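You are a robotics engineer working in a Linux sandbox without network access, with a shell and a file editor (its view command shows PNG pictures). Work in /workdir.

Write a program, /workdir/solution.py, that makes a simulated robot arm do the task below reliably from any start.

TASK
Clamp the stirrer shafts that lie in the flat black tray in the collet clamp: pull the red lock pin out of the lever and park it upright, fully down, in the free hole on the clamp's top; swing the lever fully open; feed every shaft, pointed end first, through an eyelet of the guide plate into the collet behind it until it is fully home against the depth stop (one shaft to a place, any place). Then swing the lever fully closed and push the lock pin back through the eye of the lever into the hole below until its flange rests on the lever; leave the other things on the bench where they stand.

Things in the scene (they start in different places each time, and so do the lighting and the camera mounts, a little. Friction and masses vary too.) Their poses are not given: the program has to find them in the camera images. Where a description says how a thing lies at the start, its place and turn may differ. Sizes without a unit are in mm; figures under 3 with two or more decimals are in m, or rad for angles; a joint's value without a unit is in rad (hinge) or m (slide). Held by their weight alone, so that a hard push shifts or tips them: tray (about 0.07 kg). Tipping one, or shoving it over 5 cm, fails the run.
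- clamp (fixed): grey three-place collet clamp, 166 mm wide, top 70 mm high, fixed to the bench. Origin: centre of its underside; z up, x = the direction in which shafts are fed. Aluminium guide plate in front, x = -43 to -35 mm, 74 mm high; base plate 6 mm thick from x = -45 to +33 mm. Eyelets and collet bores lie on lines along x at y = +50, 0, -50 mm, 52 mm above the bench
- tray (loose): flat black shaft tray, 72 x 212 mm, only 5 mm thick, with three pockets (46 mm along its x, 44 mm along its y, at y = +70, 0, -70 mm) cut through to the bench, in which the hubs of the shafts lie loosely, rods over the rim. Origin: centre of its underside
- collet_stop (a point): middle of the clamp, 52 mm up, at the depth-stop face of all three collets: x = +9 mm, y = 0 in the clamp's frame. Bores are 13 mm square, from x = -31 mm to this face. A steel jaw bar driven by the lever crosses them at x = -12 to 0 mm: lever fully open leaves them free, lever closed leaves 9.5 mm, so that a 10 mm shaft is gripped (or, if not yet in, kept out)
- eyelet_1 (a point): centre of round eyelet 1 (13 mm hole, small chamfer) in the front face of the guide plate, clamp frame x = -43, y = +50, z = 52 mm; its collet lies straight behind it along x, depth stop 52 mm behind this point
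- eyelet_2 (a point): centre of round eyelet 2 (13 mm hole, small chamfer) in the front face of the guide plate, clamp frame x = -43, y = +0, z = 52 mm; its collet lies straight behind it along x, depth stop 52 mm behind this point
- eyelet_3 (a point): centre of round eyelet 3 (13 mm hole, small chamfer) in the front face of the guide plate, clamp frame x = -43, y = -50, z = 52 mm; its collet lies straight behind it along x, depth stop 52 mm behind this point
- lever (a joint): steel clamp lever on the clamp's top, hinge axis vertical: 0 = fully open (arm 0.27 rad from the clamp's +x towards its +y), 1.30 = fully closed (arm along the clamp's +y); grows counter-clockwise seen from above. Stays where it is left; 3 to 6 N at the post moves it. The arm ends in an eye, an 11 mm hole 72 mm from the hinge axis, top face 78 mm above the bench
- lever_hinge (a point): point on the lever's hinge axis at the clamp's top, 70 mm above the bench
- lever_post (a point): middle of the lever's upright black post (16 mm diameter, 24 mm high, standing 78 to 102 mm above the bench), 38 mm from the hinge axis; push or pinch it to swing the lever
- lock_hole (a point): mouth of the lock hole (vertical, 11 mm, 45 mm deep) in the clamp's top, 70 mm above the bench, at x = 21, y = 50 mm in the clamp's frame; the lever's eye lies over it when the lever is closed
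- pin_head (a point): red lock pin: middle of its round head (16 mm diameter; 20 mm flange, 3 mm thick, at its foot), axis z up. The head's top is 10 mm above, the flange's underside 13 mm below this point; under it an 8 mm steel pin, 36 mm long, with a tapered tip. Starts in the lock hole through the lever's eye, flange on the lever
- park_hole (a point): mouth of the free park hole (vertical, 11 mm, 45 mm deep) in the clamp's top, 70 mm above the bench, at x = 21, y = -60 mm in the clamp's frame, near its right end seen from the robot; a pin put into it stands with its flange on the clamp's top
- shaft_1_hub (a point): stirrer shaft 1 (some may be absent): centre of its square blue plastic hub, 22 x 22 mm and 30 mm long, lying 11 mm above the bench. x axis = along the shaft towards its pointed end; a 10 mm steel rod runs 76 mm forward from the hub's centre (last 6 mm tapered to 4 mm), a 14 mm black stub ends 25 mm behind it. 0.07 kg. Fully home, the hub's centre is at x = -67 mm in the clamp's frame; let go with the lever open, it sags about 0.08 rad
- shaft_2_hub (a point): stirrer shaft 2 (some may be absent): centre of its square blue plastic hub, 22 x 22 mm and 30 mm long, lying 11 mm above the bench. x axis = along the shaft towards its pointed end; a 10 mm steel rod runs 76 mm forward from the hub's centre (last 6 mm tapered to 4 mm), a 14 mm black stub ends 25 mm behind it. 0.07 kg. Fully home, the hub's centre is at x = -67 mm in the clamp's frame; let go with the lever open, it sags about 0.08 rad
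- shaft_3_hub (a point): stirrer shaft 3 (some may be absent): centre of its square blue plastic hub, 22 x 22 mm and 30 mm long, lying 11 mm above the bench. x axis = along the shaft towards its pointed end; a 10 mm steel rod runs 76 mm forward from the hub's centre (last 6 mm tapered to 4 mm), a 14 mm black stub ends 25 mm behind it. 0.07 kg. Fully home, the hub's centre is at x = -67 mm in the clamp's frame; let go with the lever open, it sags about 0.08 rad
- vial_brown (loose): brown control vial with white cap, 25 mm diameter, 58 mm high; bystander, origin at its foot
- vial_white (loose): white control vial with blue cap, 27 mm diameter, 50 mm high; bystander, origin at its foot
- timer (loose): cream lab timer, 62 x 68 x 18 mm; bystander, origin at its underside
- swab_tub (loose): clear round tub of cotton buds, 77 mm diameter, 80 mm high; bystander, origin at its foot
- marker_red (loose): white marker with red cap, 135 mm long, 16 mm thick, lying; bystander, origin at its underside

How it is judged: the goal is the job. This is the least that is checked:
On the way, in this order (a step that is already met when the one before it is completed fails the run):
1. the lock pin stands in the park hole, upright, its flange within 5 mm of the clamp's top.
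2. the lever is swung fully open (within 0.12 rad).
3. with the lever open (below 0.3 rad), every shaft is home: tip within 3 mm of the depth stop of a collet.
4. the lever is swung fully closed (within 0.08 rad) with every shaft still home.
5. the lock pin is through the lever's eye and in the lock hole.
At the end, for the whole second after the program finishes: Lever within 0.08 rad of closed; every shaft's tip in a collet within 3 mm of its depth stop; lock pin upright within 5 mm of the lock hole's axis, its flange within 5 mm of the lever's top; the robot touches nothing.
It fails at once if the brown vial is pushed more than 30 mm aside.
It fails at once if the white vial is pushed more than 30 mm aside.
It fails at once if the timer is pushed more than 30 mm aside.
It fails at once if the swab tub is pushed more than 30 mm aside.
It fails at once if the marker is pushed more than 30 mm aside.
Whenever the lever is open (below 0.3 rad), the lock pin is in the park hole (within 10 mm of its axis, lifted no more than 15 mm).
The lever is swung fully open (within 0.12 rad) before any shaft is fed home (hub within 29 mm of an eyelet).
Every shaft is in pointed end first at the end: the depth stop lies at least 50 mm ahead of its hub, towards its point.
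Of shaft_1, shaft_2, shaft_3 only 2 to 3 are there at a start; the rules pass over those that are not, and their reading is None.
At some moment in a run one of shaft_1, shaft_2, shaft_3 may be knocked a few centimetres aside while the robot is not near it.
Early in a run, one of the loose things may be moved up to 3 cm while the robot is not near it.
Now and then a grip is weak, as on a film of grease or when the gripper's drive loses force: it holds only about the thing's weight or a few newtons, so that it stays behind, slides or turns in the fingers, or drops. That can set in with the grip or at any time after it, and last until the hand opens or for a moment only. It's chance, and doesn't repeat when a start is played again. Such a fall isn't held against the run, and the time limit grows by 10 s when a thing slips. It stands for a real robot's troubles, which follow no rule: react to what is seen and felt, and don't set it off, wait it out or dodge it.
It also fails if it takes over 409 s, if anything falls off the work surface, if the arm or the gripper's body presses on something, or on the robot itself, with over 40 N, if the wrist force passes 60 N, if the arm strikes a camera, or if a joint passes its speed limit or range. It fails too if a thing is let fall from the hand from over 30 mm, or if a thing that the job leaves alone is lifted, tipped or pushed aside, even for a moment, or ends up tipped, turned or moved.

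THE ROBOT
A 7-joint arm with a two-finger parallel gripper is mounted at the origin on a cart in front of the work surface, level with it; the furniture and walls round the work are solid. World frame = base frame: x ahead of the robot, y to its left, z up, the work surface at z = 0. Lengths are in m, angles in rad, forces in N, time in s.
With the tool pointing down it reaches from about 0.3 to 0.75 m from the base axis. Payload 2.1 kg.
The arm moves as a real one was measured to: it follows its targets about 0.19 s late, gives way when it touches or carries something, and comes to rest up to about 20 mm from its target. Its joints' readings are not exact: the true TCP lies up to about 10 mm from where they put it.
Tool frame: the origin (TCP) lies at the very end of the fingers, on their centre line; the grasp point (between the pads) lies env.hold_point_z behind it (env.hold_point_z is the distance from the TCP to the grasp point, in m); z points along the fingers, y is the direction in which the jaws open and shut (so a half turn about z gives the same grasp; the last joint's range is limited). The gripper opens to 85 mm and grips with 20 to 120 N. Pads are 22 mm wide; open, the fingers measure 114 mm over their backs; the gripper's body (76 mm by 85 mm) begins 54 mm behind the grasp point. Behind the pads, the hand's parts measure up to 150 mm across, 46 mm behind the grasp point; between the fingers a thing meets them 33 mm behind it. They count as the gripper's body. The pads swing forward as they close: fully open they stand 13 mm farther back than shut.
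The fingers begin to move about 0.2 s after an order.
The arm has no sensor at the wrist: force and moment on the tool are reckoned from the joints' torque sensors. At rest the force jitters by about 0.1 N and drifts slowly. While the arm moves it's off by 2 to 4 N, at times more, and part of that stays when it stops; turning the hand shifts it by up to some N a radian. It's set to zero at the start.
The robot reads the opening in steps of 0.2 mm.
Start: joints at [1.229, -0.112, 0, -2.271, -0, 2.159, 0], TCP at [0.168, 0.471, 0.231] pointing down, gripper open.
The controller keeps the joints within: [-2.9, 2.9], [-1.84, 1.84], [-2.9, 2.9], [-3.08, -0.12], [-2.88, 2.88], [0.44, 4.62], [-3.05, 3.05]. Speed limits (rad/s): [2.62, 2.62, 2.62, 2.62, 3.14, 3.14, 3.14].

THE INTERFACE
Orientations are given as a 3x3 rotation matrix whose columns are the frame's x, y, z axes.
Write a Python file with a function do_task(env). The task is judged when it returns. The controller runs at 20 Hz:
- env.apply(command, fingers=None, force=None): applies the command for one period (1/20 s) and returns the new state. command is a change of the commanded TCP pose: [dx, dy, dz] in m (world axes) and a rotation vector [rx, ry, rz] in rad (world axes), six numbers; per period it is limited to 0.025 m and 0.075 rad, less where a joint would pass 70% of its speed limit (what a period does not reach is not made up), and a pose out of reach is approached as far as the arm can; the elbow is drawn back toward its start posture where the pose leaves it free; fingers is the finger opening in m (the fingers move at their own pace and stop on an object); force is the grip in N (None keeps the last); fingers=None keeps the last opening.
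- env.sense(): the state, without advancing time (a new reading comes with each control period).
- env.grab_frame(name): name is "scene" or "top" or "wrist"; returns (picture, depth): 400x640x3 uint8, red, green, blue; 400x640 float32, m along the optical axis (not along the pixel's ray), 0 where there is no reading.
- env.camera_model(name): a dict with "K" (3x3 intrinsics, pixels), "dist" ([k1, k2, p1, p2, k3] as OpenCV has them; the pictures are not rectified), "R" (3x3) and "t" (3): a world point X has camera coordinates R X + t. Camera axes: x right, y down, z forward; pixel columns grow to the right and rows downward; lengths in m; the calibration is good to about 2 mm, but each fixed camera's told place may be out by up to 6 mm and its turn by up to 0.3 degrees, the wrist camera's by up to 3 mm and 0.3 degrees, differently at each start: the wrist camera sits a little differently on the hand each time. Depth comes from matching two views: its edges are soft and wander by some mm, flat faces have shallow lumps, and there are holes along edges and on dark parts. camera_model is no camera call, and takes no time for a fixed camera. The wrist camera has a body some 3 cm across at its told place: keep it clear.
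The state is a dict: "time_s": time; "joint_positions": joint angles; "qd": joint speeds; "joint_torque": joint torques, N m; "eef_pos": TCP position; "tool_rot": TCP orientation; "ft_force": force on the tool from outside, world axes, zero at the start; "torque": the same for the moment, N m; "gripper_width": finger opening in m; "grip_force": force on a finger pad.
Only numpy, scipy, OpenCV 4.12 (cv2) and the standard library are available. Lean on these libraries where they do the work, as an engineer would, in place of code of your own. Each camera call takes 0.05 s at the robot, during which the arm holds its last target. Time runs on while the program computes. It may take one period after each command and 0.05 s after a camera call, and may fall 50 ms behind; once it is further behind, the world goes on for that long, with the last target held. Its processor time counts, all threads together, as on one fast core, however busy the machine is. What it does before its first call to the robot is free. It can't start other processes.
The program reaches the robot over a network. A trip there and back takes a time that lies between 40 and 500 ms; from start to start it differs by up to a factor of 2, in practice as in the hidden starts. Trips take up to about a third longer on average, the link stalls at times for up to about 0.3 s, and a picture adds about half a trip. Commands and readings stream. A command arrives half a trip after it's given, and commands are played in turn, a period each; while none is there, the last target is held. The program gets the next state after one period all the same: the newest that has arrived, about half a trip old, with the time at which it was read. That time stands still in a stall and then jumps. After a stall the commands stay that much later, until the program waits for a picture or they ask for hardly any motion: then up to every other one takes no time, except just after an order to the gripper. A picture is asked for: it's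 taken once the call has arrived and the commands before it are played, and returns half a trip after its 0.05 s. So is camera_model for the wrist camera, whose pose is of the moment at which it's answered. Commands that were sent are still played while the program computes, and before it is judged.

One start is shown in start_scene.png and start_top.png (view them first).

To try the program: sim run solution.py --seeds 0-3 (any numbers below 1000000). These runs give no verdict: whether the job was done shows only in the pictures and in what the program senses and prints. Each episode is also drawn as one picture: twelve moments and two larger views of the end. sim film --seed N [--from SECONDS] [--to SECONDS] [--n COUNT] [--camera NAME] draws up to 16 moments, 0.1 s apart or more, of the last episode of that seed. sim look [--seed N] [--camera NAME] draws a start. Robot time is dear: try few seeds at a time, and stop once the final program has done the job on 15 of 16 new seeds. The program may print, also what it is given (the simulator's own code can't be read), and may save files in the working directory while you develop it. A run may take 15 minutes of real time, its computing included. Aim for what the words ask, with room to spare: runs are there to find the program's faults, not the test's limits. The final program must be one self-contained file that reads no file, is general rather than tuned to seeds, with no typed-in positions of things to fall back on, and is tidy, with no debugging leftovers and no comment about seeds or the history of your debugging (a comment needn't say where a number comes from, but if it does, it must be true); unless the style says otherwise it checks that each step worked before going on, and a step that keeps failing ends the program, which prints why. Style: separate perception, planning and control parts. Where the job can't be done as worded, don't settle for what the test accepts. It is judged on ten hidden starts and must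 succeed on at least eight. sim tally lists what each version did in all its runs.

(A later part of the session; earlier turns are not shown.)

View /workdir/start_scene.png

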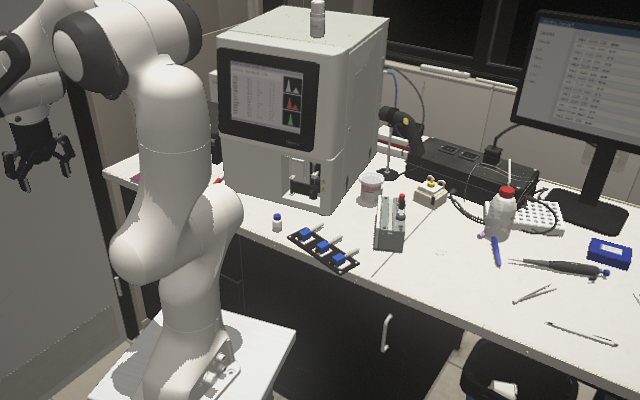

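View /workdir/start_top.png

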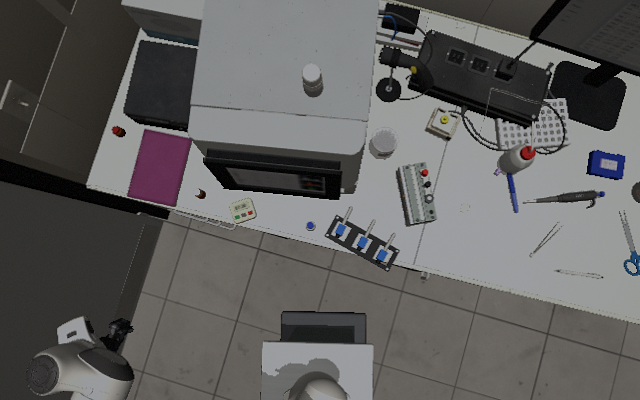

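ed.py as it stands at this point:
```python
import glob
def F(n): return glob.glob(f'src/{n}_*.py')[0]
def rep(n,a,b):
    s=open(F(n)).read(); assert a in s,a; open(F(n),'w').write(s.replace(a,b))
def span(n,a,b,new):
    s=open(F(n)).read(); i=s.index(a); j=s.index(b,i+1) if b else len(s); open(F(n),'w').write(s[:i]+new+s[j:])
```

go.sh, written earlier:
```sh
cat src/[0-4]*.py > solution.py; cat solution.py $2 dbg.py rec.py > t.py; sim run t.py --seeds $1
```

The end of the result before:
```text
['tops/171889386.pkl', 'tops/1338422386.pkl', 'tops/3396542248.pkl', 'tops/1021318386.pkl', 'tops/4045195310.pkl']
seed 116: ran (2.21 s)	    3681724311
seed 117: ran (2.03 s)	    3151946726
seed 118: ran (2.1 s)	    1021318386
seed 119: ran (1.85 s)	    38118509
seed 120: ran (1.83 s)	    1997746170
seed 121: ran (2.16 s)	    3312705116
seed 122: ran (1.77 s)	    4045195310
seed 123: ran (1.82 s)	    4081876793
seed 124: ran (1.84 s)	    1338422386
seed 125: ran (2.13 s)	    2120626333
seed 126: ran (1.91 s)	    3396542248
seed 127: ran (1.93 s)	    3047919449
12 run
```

```bash
cd /workdir; sim run solution.py --seeds 100,122,126; cat > short.py <<'E'

_ins=Job.insert;_short=[.024,.040]
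def _i(s,part,grip,mouth,depth):
    if part is Shaft and _short: depth-=_short.pop(0)
    return _ins(s,part,grip,mouth,depth)
Job.insert=_i
E
sh go.sh 124 short.py
```

```text
seed 100: ran (213.47 s, 1.74 s of it while the program computed)
  peaks (forces smoothed over 0.04 s; joint_speed as a share of its limit): {'wrist_N': 8.63, 'joint_speed': 0.31}
  printed:
       0.0 s  found the clamp and 3 shafts
      36.2 s  the lock pin is seated, its flange 0.5 mm up
      52.5 s  the lever is open (-0.01 rad)
      65.8 s  the shaft slipped or stayed behind: gripping it afresh
      96.1 s  shaft 1 of 3 is home
     124.2 s  shaft 2 of 3 is home
     156.0 s  shaft 3 of 3 is home
     174.7 s  the lever is closed (1.29 rad)
     178.8 s  the shafts are clamped, at most 0.0 mm from the stop
     212.0 s  the lock pin is seated, its flange 0.3 mm up
     212.0 s  the lever is locked: done
seed 122: ran (219.87 s, 1.87 s of it while the program computed)
  peaks (forces smoothed over 0.04 s; joint_speed as a share of its limit): {'wrist_N': 12.83, 'joint_speed': 0.36}
  printed:
       0.0 s  found the clamp and 3 shafts
      34.6 s  the lock pin is seated, its flange 0.4 mm up
      50.4 s  the lever is open (-0.01 rad)
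      62.5 s  the shaft slipped or stayed behind: gripping it afresh
      91.2 s  shaft 1 of 3 is home
     117.2 s  shaft 2 of 3 is home
     129.6 s  the shaft slipped or stayed behind: gripping it afresh
     164.1 s  shaft 3 of 3 is home
     182.8 s  the lever is closed (1.30 rad)
     186.8 s  the shafts are clamped, at most 0.0 mm from the stop
     218.4 s  the lock pin is seated, its flange 0.3 mm up
     218.4 s  the lever is locked: done
seed 126: ran (194.32 s, 1.43 s of it while the program computed)
  peaks (forces smoothed over 0.04 s; joint_speed as a share of its limit): {'wrist_N': 10.33, 'joint_speed': 0.33}
  printed:
       0.0 s  found the clamp and 3 shafts
      36.4 s  the lock pin is seated, its flange 1.0 mm up
      53.1 s  the lever is open (-0.00 rad)
      82.5 s  shaft 1 of 3 is home
     109.5 s  shaft 2 of 3 is home
     138.3 s  shaft 3 of 3 is home
     157.0 s  the lever is closed (1.29 rad)
     161.1 s  the shafts are clamped, at most 0.0 mm from the stop
     192.8 s  the lock pin is seated, its flange 1.0 mm up
     192.8 s  the lever is locked: done
seed 100 drawn, picture: /workdir/pics/film_101_100.png
seed 122 drawn, picture: /workdir/pics/film_101_122.png
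seed 126 drawn, picture: /workdir/pics/film_101_126.png
3 run
seed 124: ran (244.64 s, 2.29 s of it while the program computed)
  peaks (forces smoothed over 0.04 s; joint_speed as a share of its limit): {'wrist_N': 12.88, 'joint_speed': 0.36}
  printed:
       0.0 s  found the clamp and 3 shafts
       .10.6 f3 pin_in [622.5 -269.0 97.3 | -59.7 -89.1 -0.9] 0.0006 
       .17.8 f4 find_held [-0.2 0.1 -5.4 | 180.0 94.7 -0.0] 
       .22.2 f5 find_held [-0.2 0.2 -5.5 | -180.0 94.7 -0.0] 
       .32.9 f6 is_inside True [-13.5 -1.4 0.5 | -0.4 2.0 -0.1]
       .37.2 f7 pin_in [524.4 -319.2 88.6 | -59.7 -89.1 -0.9] 0.0008 
      37.2 s  the lock pin is seated, its flange 0.8 mm up
      53.1 s  the lever is open (-0.01 rad)
       .55.4 f10 find_clamp_by_eyelets [567.9 -275.2 6.1 | -64.3 0.6 0.2] 
       .58.0 f11 find_lying [486.8 -73.7 14.1 | -41.7 0.9 2.8] [451.0 -127.2 14.4 | -42.1 0.9 3.0] [418.3 -195.7 15.0 | -29.4 0.5 -0.2] 
       .59.9 f12 find_lying [486.8 -73.3 14.2 | -43.0 0.2 -0.1] [418.4 -195.3 14.8 | -29.3 0.5 0.3] 
       .67.5 f13 find_held [-1.1 0.2 -4.6 | -0.0 -0.2 -0.0] 
       .70.9 f15 find_held [-0.8 0.3 -4.5 | -0.0 -0.2 -0.0] 
       .81.4 f16 is_inside True [-39.7 0.5 0.2 | -0.0 0.8 0.3]
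       .85.2 f17 find_shortfall 0.0145 
       .85.2 f17 find_shortfall 0.0145 
      85.2 s  the shaft is 14 mm short: pushing it home
       .95.6 f18 find_shortfall -0.0006 
      95.6 s  shaft 1 of 3 is home
       .98.5 f19 find_lying [487.5 -71.8 14.8 | -42.7 0.6 3.2] [451.5 -125.9 15.1 | -42.7 0.4 2.6] 
       .100.9 f20 find_lying [450.9 -126.3 14.8 | -42.4 0.7 -0.2] 
       .108.3 f21 find_held [-1.1 0.2 -5.0 | -0.0 0.0 0.0] 
       .110.5 f22 find_held [-0.9 0.3 -4.9 | -0.0 -0.1 -0.0] 
       .117.3 f23 is_inside True [-54.1 0.8 -0.2 | -0.4 1.1 0.0]
       .121.2 f24 find_shortfall None 
       .123.2 f25 find_shortfall None 
     123.2 s  the shaft has dropped
       .125.9 f26 find_lying [487.0 -72.3 14.5 | -43.1 0.6 4.8] [524.9 -181.7 23.4 | -64.9 29.3 6.3] 
       .128.8 f27 find_lying [486.3 -73.0 14.6 | -42.8 0.2 3.7] [523.9 -182.4 22.9 | -64.4 29.6 1.9] 
       .135.1 f28 find_held [0.2 0.2 -5.4 | 0.0 -29.0 0.0] 
       .137.4 f29 find_held [0.4 0.1 -5.4 | -0.0 -29.1 -0.0] 
       .147.7 f30 is_inside True [-26.8 -2.3 -0.1 | 0.3 -1.2 -0.4]
       .151.4 f31 find_shortfall 0.0029 
       .151.4 f31 find_shortfall 0.0029 
     151.4 s  the shaft is 3 mm short: pushing it home
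       .163.2 f32 find_shortfall -0.0003 
     163.2 s  shaft 2 of 3 is home
       .166.3 f33 find_lying [487.4 -71.3 15.4 | -43.2 0.8 2.2] 
       .169.1 f34 find_lying [486.3 -69.7 15.5 | -43.1 0.3 0.6] 
       .175.8 f35 find_held [-0.4 0.1 -2.2 | 0.0 12.0 0.0] 
       .178.5 f36 find_held [-0.2 0.3 -2.1 | -0.0 12.0 0.0] 
       .186.3 f37 is_inside True [-24.3 0.4 -0.9 | 0.0 0.1 -0.3]
       .190.0 f38 find_shortfall -0.0005 
       .190.0 f38 find_shortfall -0.0005 
     190.0 s  shaft 3 of 3 is home
       .192.0 f39 find_shortfall -0.0004 
       .192.0 f39 find_shortfall -0.0004 
       .192.0 f39 find_shortfall -0.0004 
       .192.0 f39 find_shortfall -0.0004 
       .192.0 f39 find_shortfall 0.0001 
       .192.0 f39 find_shortfall 0.0001 
     208.7 s  the lever is closed (1.29 rad)
       .212.7 f42 find_shortfall -0.0005 
       .212.7 f42 find_shortfall -0.0001 
       .212.7 f42 find_shortfall -0.0002 
     212.7 s  the shafts are clamped, at most 0.0 mm from the stop
       .218.9 f44 pin_in [524.4 -319.0 88.5 | -59.7 -89.1 -0.9] 0.0008 
       .225.8 f45 find_held [0.9 0.4 -5.8 | -180.0 94.7 0.0] 
       .230.2 f46 find_held [0.9 0.3 -5.7 | -180.0 94.7 0.0] 
       .238.1 f47 is_inside True [-13.8 -0.9 1.2 | -0.4 2.4 -0.0]
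       .242.4 f48 pin_in [623.2 -270.3 97.4 | -59.7 -89.1 -0.9] 0.0006 
     242.4 s  the lock pin is seated, its flange 0.6 mm up
     242.4 s  the lever is locked: done
    saved /workdir/d/r228859254.pkl
seed 124 drawn, picture: /workdir/pics/film_102_124.png
1 run
```

```bash
cd /workdir; python3 - <<'E'
from ed import *
rep(4,"slipped or stayed behind: gripping it afresh","isn't held well (grip {self.arm.squeeze:.0f} N): gripping it afresh")
E
cat src/[0-4]*.py > solution.py; awk 'length>120' solution.py; python3 - <<'E'
import ast,re
s=open('/workdir/solution.py').read();t=ast.parse(s)
names={n.name for n in ast.walk(t) if isinstance(n,(ast.FunctionDef,ast.ClassDef))}|{n.id for n in ast.walk(t) if isinstance(n,ast.Name) and isinstance(n.ctx,ast.Store)}
print('used once:',[n for n in names if len(re.findall(r'\b'+n+r'\b',s))<2]);print(len(s.splitlines()))
E
grep -n '#' solution.py | grep -v -e '====' -e '----'; sim run solution.py --seeds 2000-2015 | tee ev2.txt | grep -v -e drawn -e printed -e "is home" -e "lever is open"
```

```text
used once: ['do_task']
1329
18:# Geometry
22:# The clamp, in its own frame.
27:GREATEST_SAG = 0.011  # of the hub of a shaft whose tip is in a collet
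32:CLOSED_LEVER_BOX = np.array([[0.021, 0.014, 0.086], [0.014, 0.05, 0.02]])  # middle, half size
34:# The arm: modified Denavit-Hartenberg rows (a, d, alpha) and lengths along the last axis.
38:REST_POSTURE = np.array([-0.112, 0, -2.271, 0, 2.159])  # joints 2 to 6
153:    # Seen within this angle of its axis the head hides the rod, and a small tilt can't be told from none.
167:# Perception
406:    # The silhouette is compared by how far it extends in each direction, unless it is hidden there.
535:# Planning
539:PIN_REST = pose([0.11, -0.08, Pin.width / 2], turn(np.pi / 2 * Z))  # on the bench behind the clamp
542:AMPLE = 0.025  # a clearance that needs no improving
605:    # Spheres (x, y, z, radius): HAND in the tool frame, WRIST in the frame of the fifth joint.
632:        # The bench and the clamp are known precisely, and the fingertips (the first two) work at them.
750:# Control
874:            self.settle(0.004, timeout=6)  # near a singular posture, part of a command may have been lost
922:# Task
934:    PIN_LEANS = [(45, 40), (0, 15, -15)]  # gripped aslant, a lying pin can be stood up by turning the hand
952:        # The joint readings err differently in each posture, so the clamp is located
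953:        # separately for work on its top and on its front.
955:        self.jaw_offset = 0.0  # where the wrist camera sees the middle of the jaws
958:        self.lying = []  # the other loose parts seen when one was last picked
1252:            # The arm gives way under the lever's drag, so aim past the end of the swing.
seed 2000: ran (217.95 s, 1.23 s of it while the program computed)
  peaks (forces smoothed over 0.04 s; joint_speed as a share of its limit): {'wrist_N': 10.55, 'joint_speed': 0.32}
       0.0 s  found the clamp and 2 shafts
      42.0 s  the lock pin is seated, its flange 1.1 mm up
      72.3 s  the shaft isn't held well (grip 8 N): gripping it afresh
      90.5 s  the shaft has moved in the fingers
     126.1 s  the shaft has dropped
     177.4 s  the lever is closed (1.30 rad)
     181.6 s  the shafts are clamped, at most 0.0 mm from the stop
     216.4 s  the lock pin is seated, its flange 0.8 mm up
     216.4 s  the lever is locked: done
seed 2001: ran (178.39 s, 1.35 s of it while the program computed)
  peaks (forces smoothed over 0.04 s; joint_speed as a share of its limit): {'wrist_N': 10.93, 'joint_speed': 0.3}
       0.0 s  found the clamp and 2 shafts
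      38.4 s  the lock pin is seated, its flange 0.5 mm up
     138.7 s  the lever is closed (1.30 rad)
     142.9 s  the shafts are clamped, at most 0.0 mm from the stop
     176.9 s  the lock pin is seated, its flange 0.3 mm up
     176.9 s  the lever is locked: done
seed 2002: ran (177.95 s, 1.47 s of it while the program computed)
  peaks (forces smoothed over 0.04 s; joint_speed as a share of its limit): {'wrist_N': 10.56, 'joint_speed': 0.35}
       0.0 s  found the clamp and 2 shafts
      36.1 s  the lock pin is seated, its flange -0.1 mm up
     140.5 s  the lever is closed (1.30 rad)
     144.7 s  the shafts are clamped, at most 0.0 mm from the stop
     176.5 s  the lock pin is seated, its flange -0.3 mm up
     176.5 s  the lever is locked: done
seed 2003: ran (236.82 s, 1.61 s of it while the program computed)
  peaks (forces smoothed over 0.04 s; joint_speed as a share of its limit): {'wrist_N': 10.88, 'joint_speed': 0.31}
       0.0 s  found the clamp and 3 shafts
      37.5 s  the lock pin is seated, its flange 0.8 mm up
     100.4 s  the shaft isn't held well (grip 21 N): gripping it afresh
     115.7 s  the shaft isn't held well (grip 74 N): gripping it afresh
     197.9 s  the lever is closed (1.30 rad)
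     202.1 s  the shafts are clamped, at most 0.0 mm from the stop
     235.3 s  the lock pin is seated, its flange 0.7 mm up
     235.3 s  the lever is locked: done
seed 2004: ran (178.74 s, 1.27 s of it while the program computed)
  peaks (forces smoothed over 0.04 s; joint_speed as a share of its limit): {'wrist_N': 11.6, 'joint_speed': 0.3}
       0.0 s  found the clamp and 2 shafts
      17.7 s  the lock pin isn't held well (grip 68 N): gripping it afresh
      51.1 s  the lock pin is seated, its flange 0.8 mm up
     142.6 s  the lever is closed (1.29 rad)
     146.6 s  the shafts are clamped, at most 0.0 mm from the stop
     177.3 s  the lock pin is seated, its flange 0.7 mm up
     177.3 s  the lever is locked: done
seed 2005: ran (182.65 s, 1.18 s of it while the program computed)
  peaks (forces smoothed over 0.04 s; joint_speed as a share of its limit): {'wrist_N': 10.55, 'joint_speed': 0.29}
       0.0 s  found the clamp and 2 shafts
      37.2 s  the lock pin is seated, its flange 0.9 mm up
     129.4 s  the lever is closed (1.30 rad)
     133.4 s  the shafts are clamped, at most 0.0 mm from the stop
     145.7 s  the lock pin isn't held well (grip 15 N): gripping it afresh
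     181.2 s  the lock pin is seated, its flange 0.8 mm up
     181.2 s  the lever is locked: done
seed 2006: ran (205.9 s, 1.53 s of it while the program computed)
  peaks (forces smoothed over 0.04 s; joint_speed as a share of its limit): {'wrist_N': 11.13, 'joint_speed': 0.36}
       0.0 s  found the clamp and 3 shafts
      39.0 s  the lock pin is seated, its flange 0.6 mm up
     166.0 s  the lever is closed (1.29 rad)
     170.1 s  the shafts are clamped, at most 0.0 mm from the stop
     204.4 s  the lock pin is seated, its flange 0.5 mm up
     204.4 s  the lever is locked: done
seed 2007: ran (168.82 s, 1.42 s of it while the program computed)
  peaks (forces smoothed over 0.04 s; joint_speed as a share of its limit): {'wrist_N': 9.04, 'joint_speed': 0.36}
       0.0 s  found the clamp and 2 shafts
      36.4 s  the lock pin is seated, its flange 0.7 mm up
     130.1 s  the lever is closed (1.30 rad)
     134.2 s  the shafts are clamped, at most 0.0 mm from the stop
     167.3 s  the lock pin is seated, its flange 0.6 mm up
     167.3 s  the lever is locked: done
seed 2008: ran (169.03 s, 1.17 s of it while the program computed)
  peaks (forces smoothed over 0.04 s; joint_speed as a share of its limit): {'wrist_N': 8.97, 'joint_speed': 0.31}
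       0.0 s  found the clamp and 2 shafts
      37.1 s  the lock pin is seated, its flange 0.9 mm up
     130.3 s  the lever is closed (1.29 rad)
     134.3 s  the shafts are clamped, at most 0.0 mm from the stop
     167.5 s  the lock pin is seated, its flange 0.7 mm up
     167.5 s  the lever is locked: done
seed 2009: ran (211.89 s, 1.45 s of it while the program computed)
  peaks (forces smoothed over 0.04 s; joint_speed as a share of its limit): {'wrist_N': 9.29, 'joint_speed': 0.36}
       0.0 s  found the clamp and 3 shafts
      38.0 s  the lock pin is seated, its flange 0.3 mm up
     171.1 s  the lever is closed (1.30 rad)
     175.5 s  the shafts are clamped, at most 0.0 mm from the stop
     210.4 s  the lock pin is seated, its flange 0.2 mm up
     210.4 s  the lever is locked: done
seed 2010: ran (240.2 s, 1.4 s of it while the program computed)
  peaks (forces smoothed over 0.04 s; joint_speed as a share of its limit): {'wrist_N': 14.9, 'joint_speed': 0.28}
       0.0 s  found the clamp and 3 shafts
      40.6 s  the lock pin is seated, its flange 0.5 mm up
     180.3 s  the lever is closed (1.30 rad)
     184.7 s  the shafts are clamped, at most 0.0 mm from the stop
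     200.1 s  the lock pin isn't held well (grip 68 N): gripping it afresh
     238.5 s  the lock pin is seated, its flange 0.4 mm up
     238.5 s  the lever is locked: done
seed 2011: ran (211.42 s, 1.36 s of it while the program computed)
  peaks (forces smoothed over 0.04 s; joint_speed as a share of its limit): {'wrist_N': 9.98, 'joint_speed': 0.3}
       0.0 s  found the clamp and 3 shafts
      40.5 s  the lock pin is seated, its flange 0.8 mm up
     171.2 s  the lever is closed (1.29 rad)
     175.4 s  the shafts are clamped, at most 0.0 mm from the stop
     209.9 s  the lock pin is seated, its flange 0.7 mm up
     209.9 s  the lever is locked: done
seed 2012: ran (179.85 s, 1.01 s of it while the program computed)
  peaks (forces smoothed over 0.04 s; joint_speed as a share of its limit): {'wrist_N': 9.36, 'joint_speed': 0.27}
       0.0 s  found the clamp and 2 shafts
      35.6 s  the lock pin is seated, its flange 0.6 mm up
     127.8 s  the lever is closed (1.30 rad)
     131.8 s  the shafts are clamped, at most 0.0 mm from the stop
     143.6 s  the lock pin isn't held well (grip 4 N): gripping it afresh
     178.4 s  the lock pin is seated, its flange 0.6 mm up
     178.4 s  the lever is locked: done
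seed 2013: ran (164.0 s, 1.14 s of it while the program computed)
  peaks (forces smoothed over 0.04 s; joint_speed as a share of its limit): {'wrist_N': 11.41, 'joint_speed': 0.32}
       0.0 s  found the clamp and 2 shafts
      35.3 s  the lock pin is seated, its flange 0.9 mm up
     125.6 s  the lever is closed (1.30 rad)
     129.5 s  the shafts are clamped, at most 0.0 mm from the stop
     162.6 s  the lock pin is seated, its flange 0.6 mm up
     162.6 s  the lever is locked: done
seed 2014: ran (222.97 s, 1.28 s of it while the program computed)
  peaks (forces smoothed over 0.04 s; joint_speed as a share of its limit): {'wrist_N': 14.61, 'joint_speed': 0.27}
       0.0 s  found the clamp and 2 shafts
      41.6 s  the lock pin is seated, its flange 0.3 mm up
     144.6 s  the lever is closed (1.29 rad)
     148.9 s  the shafts are clamped, at most 0.0 mm from the stop
     164.0 s  the lock pin isn't held well (grip 95 N): gripping it afresh
     182.7 s  the lock pin isn't held well (grip 68 N): gripping it afresh
     221.4 s  the lock pin is seated, its flange 0.5 mm up
     221.4 s  the lever is locked: done
seed 2015: ran (169.64 s, 1.21 s of it while the program computed)
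  peaks (forces smoothed over 0.04 s; joint_speed as a share of its limit): {'wrist_N': 10.8, 'joint_speed': 0.28}
       0.0 s  found the clamp and 2 shafts
      36.0 s  the lock pin is seated, its flange 0.8 mm up
     131.0 s  the lever is closed (1.29 rad)
     135.1 s  the shafts are clamped, at most 0.0 mm from the stop
     168.2 s  the lock pin is seated, its flange 0.7 mm up
     168.2 s  the lever is locked: done
16 run
```

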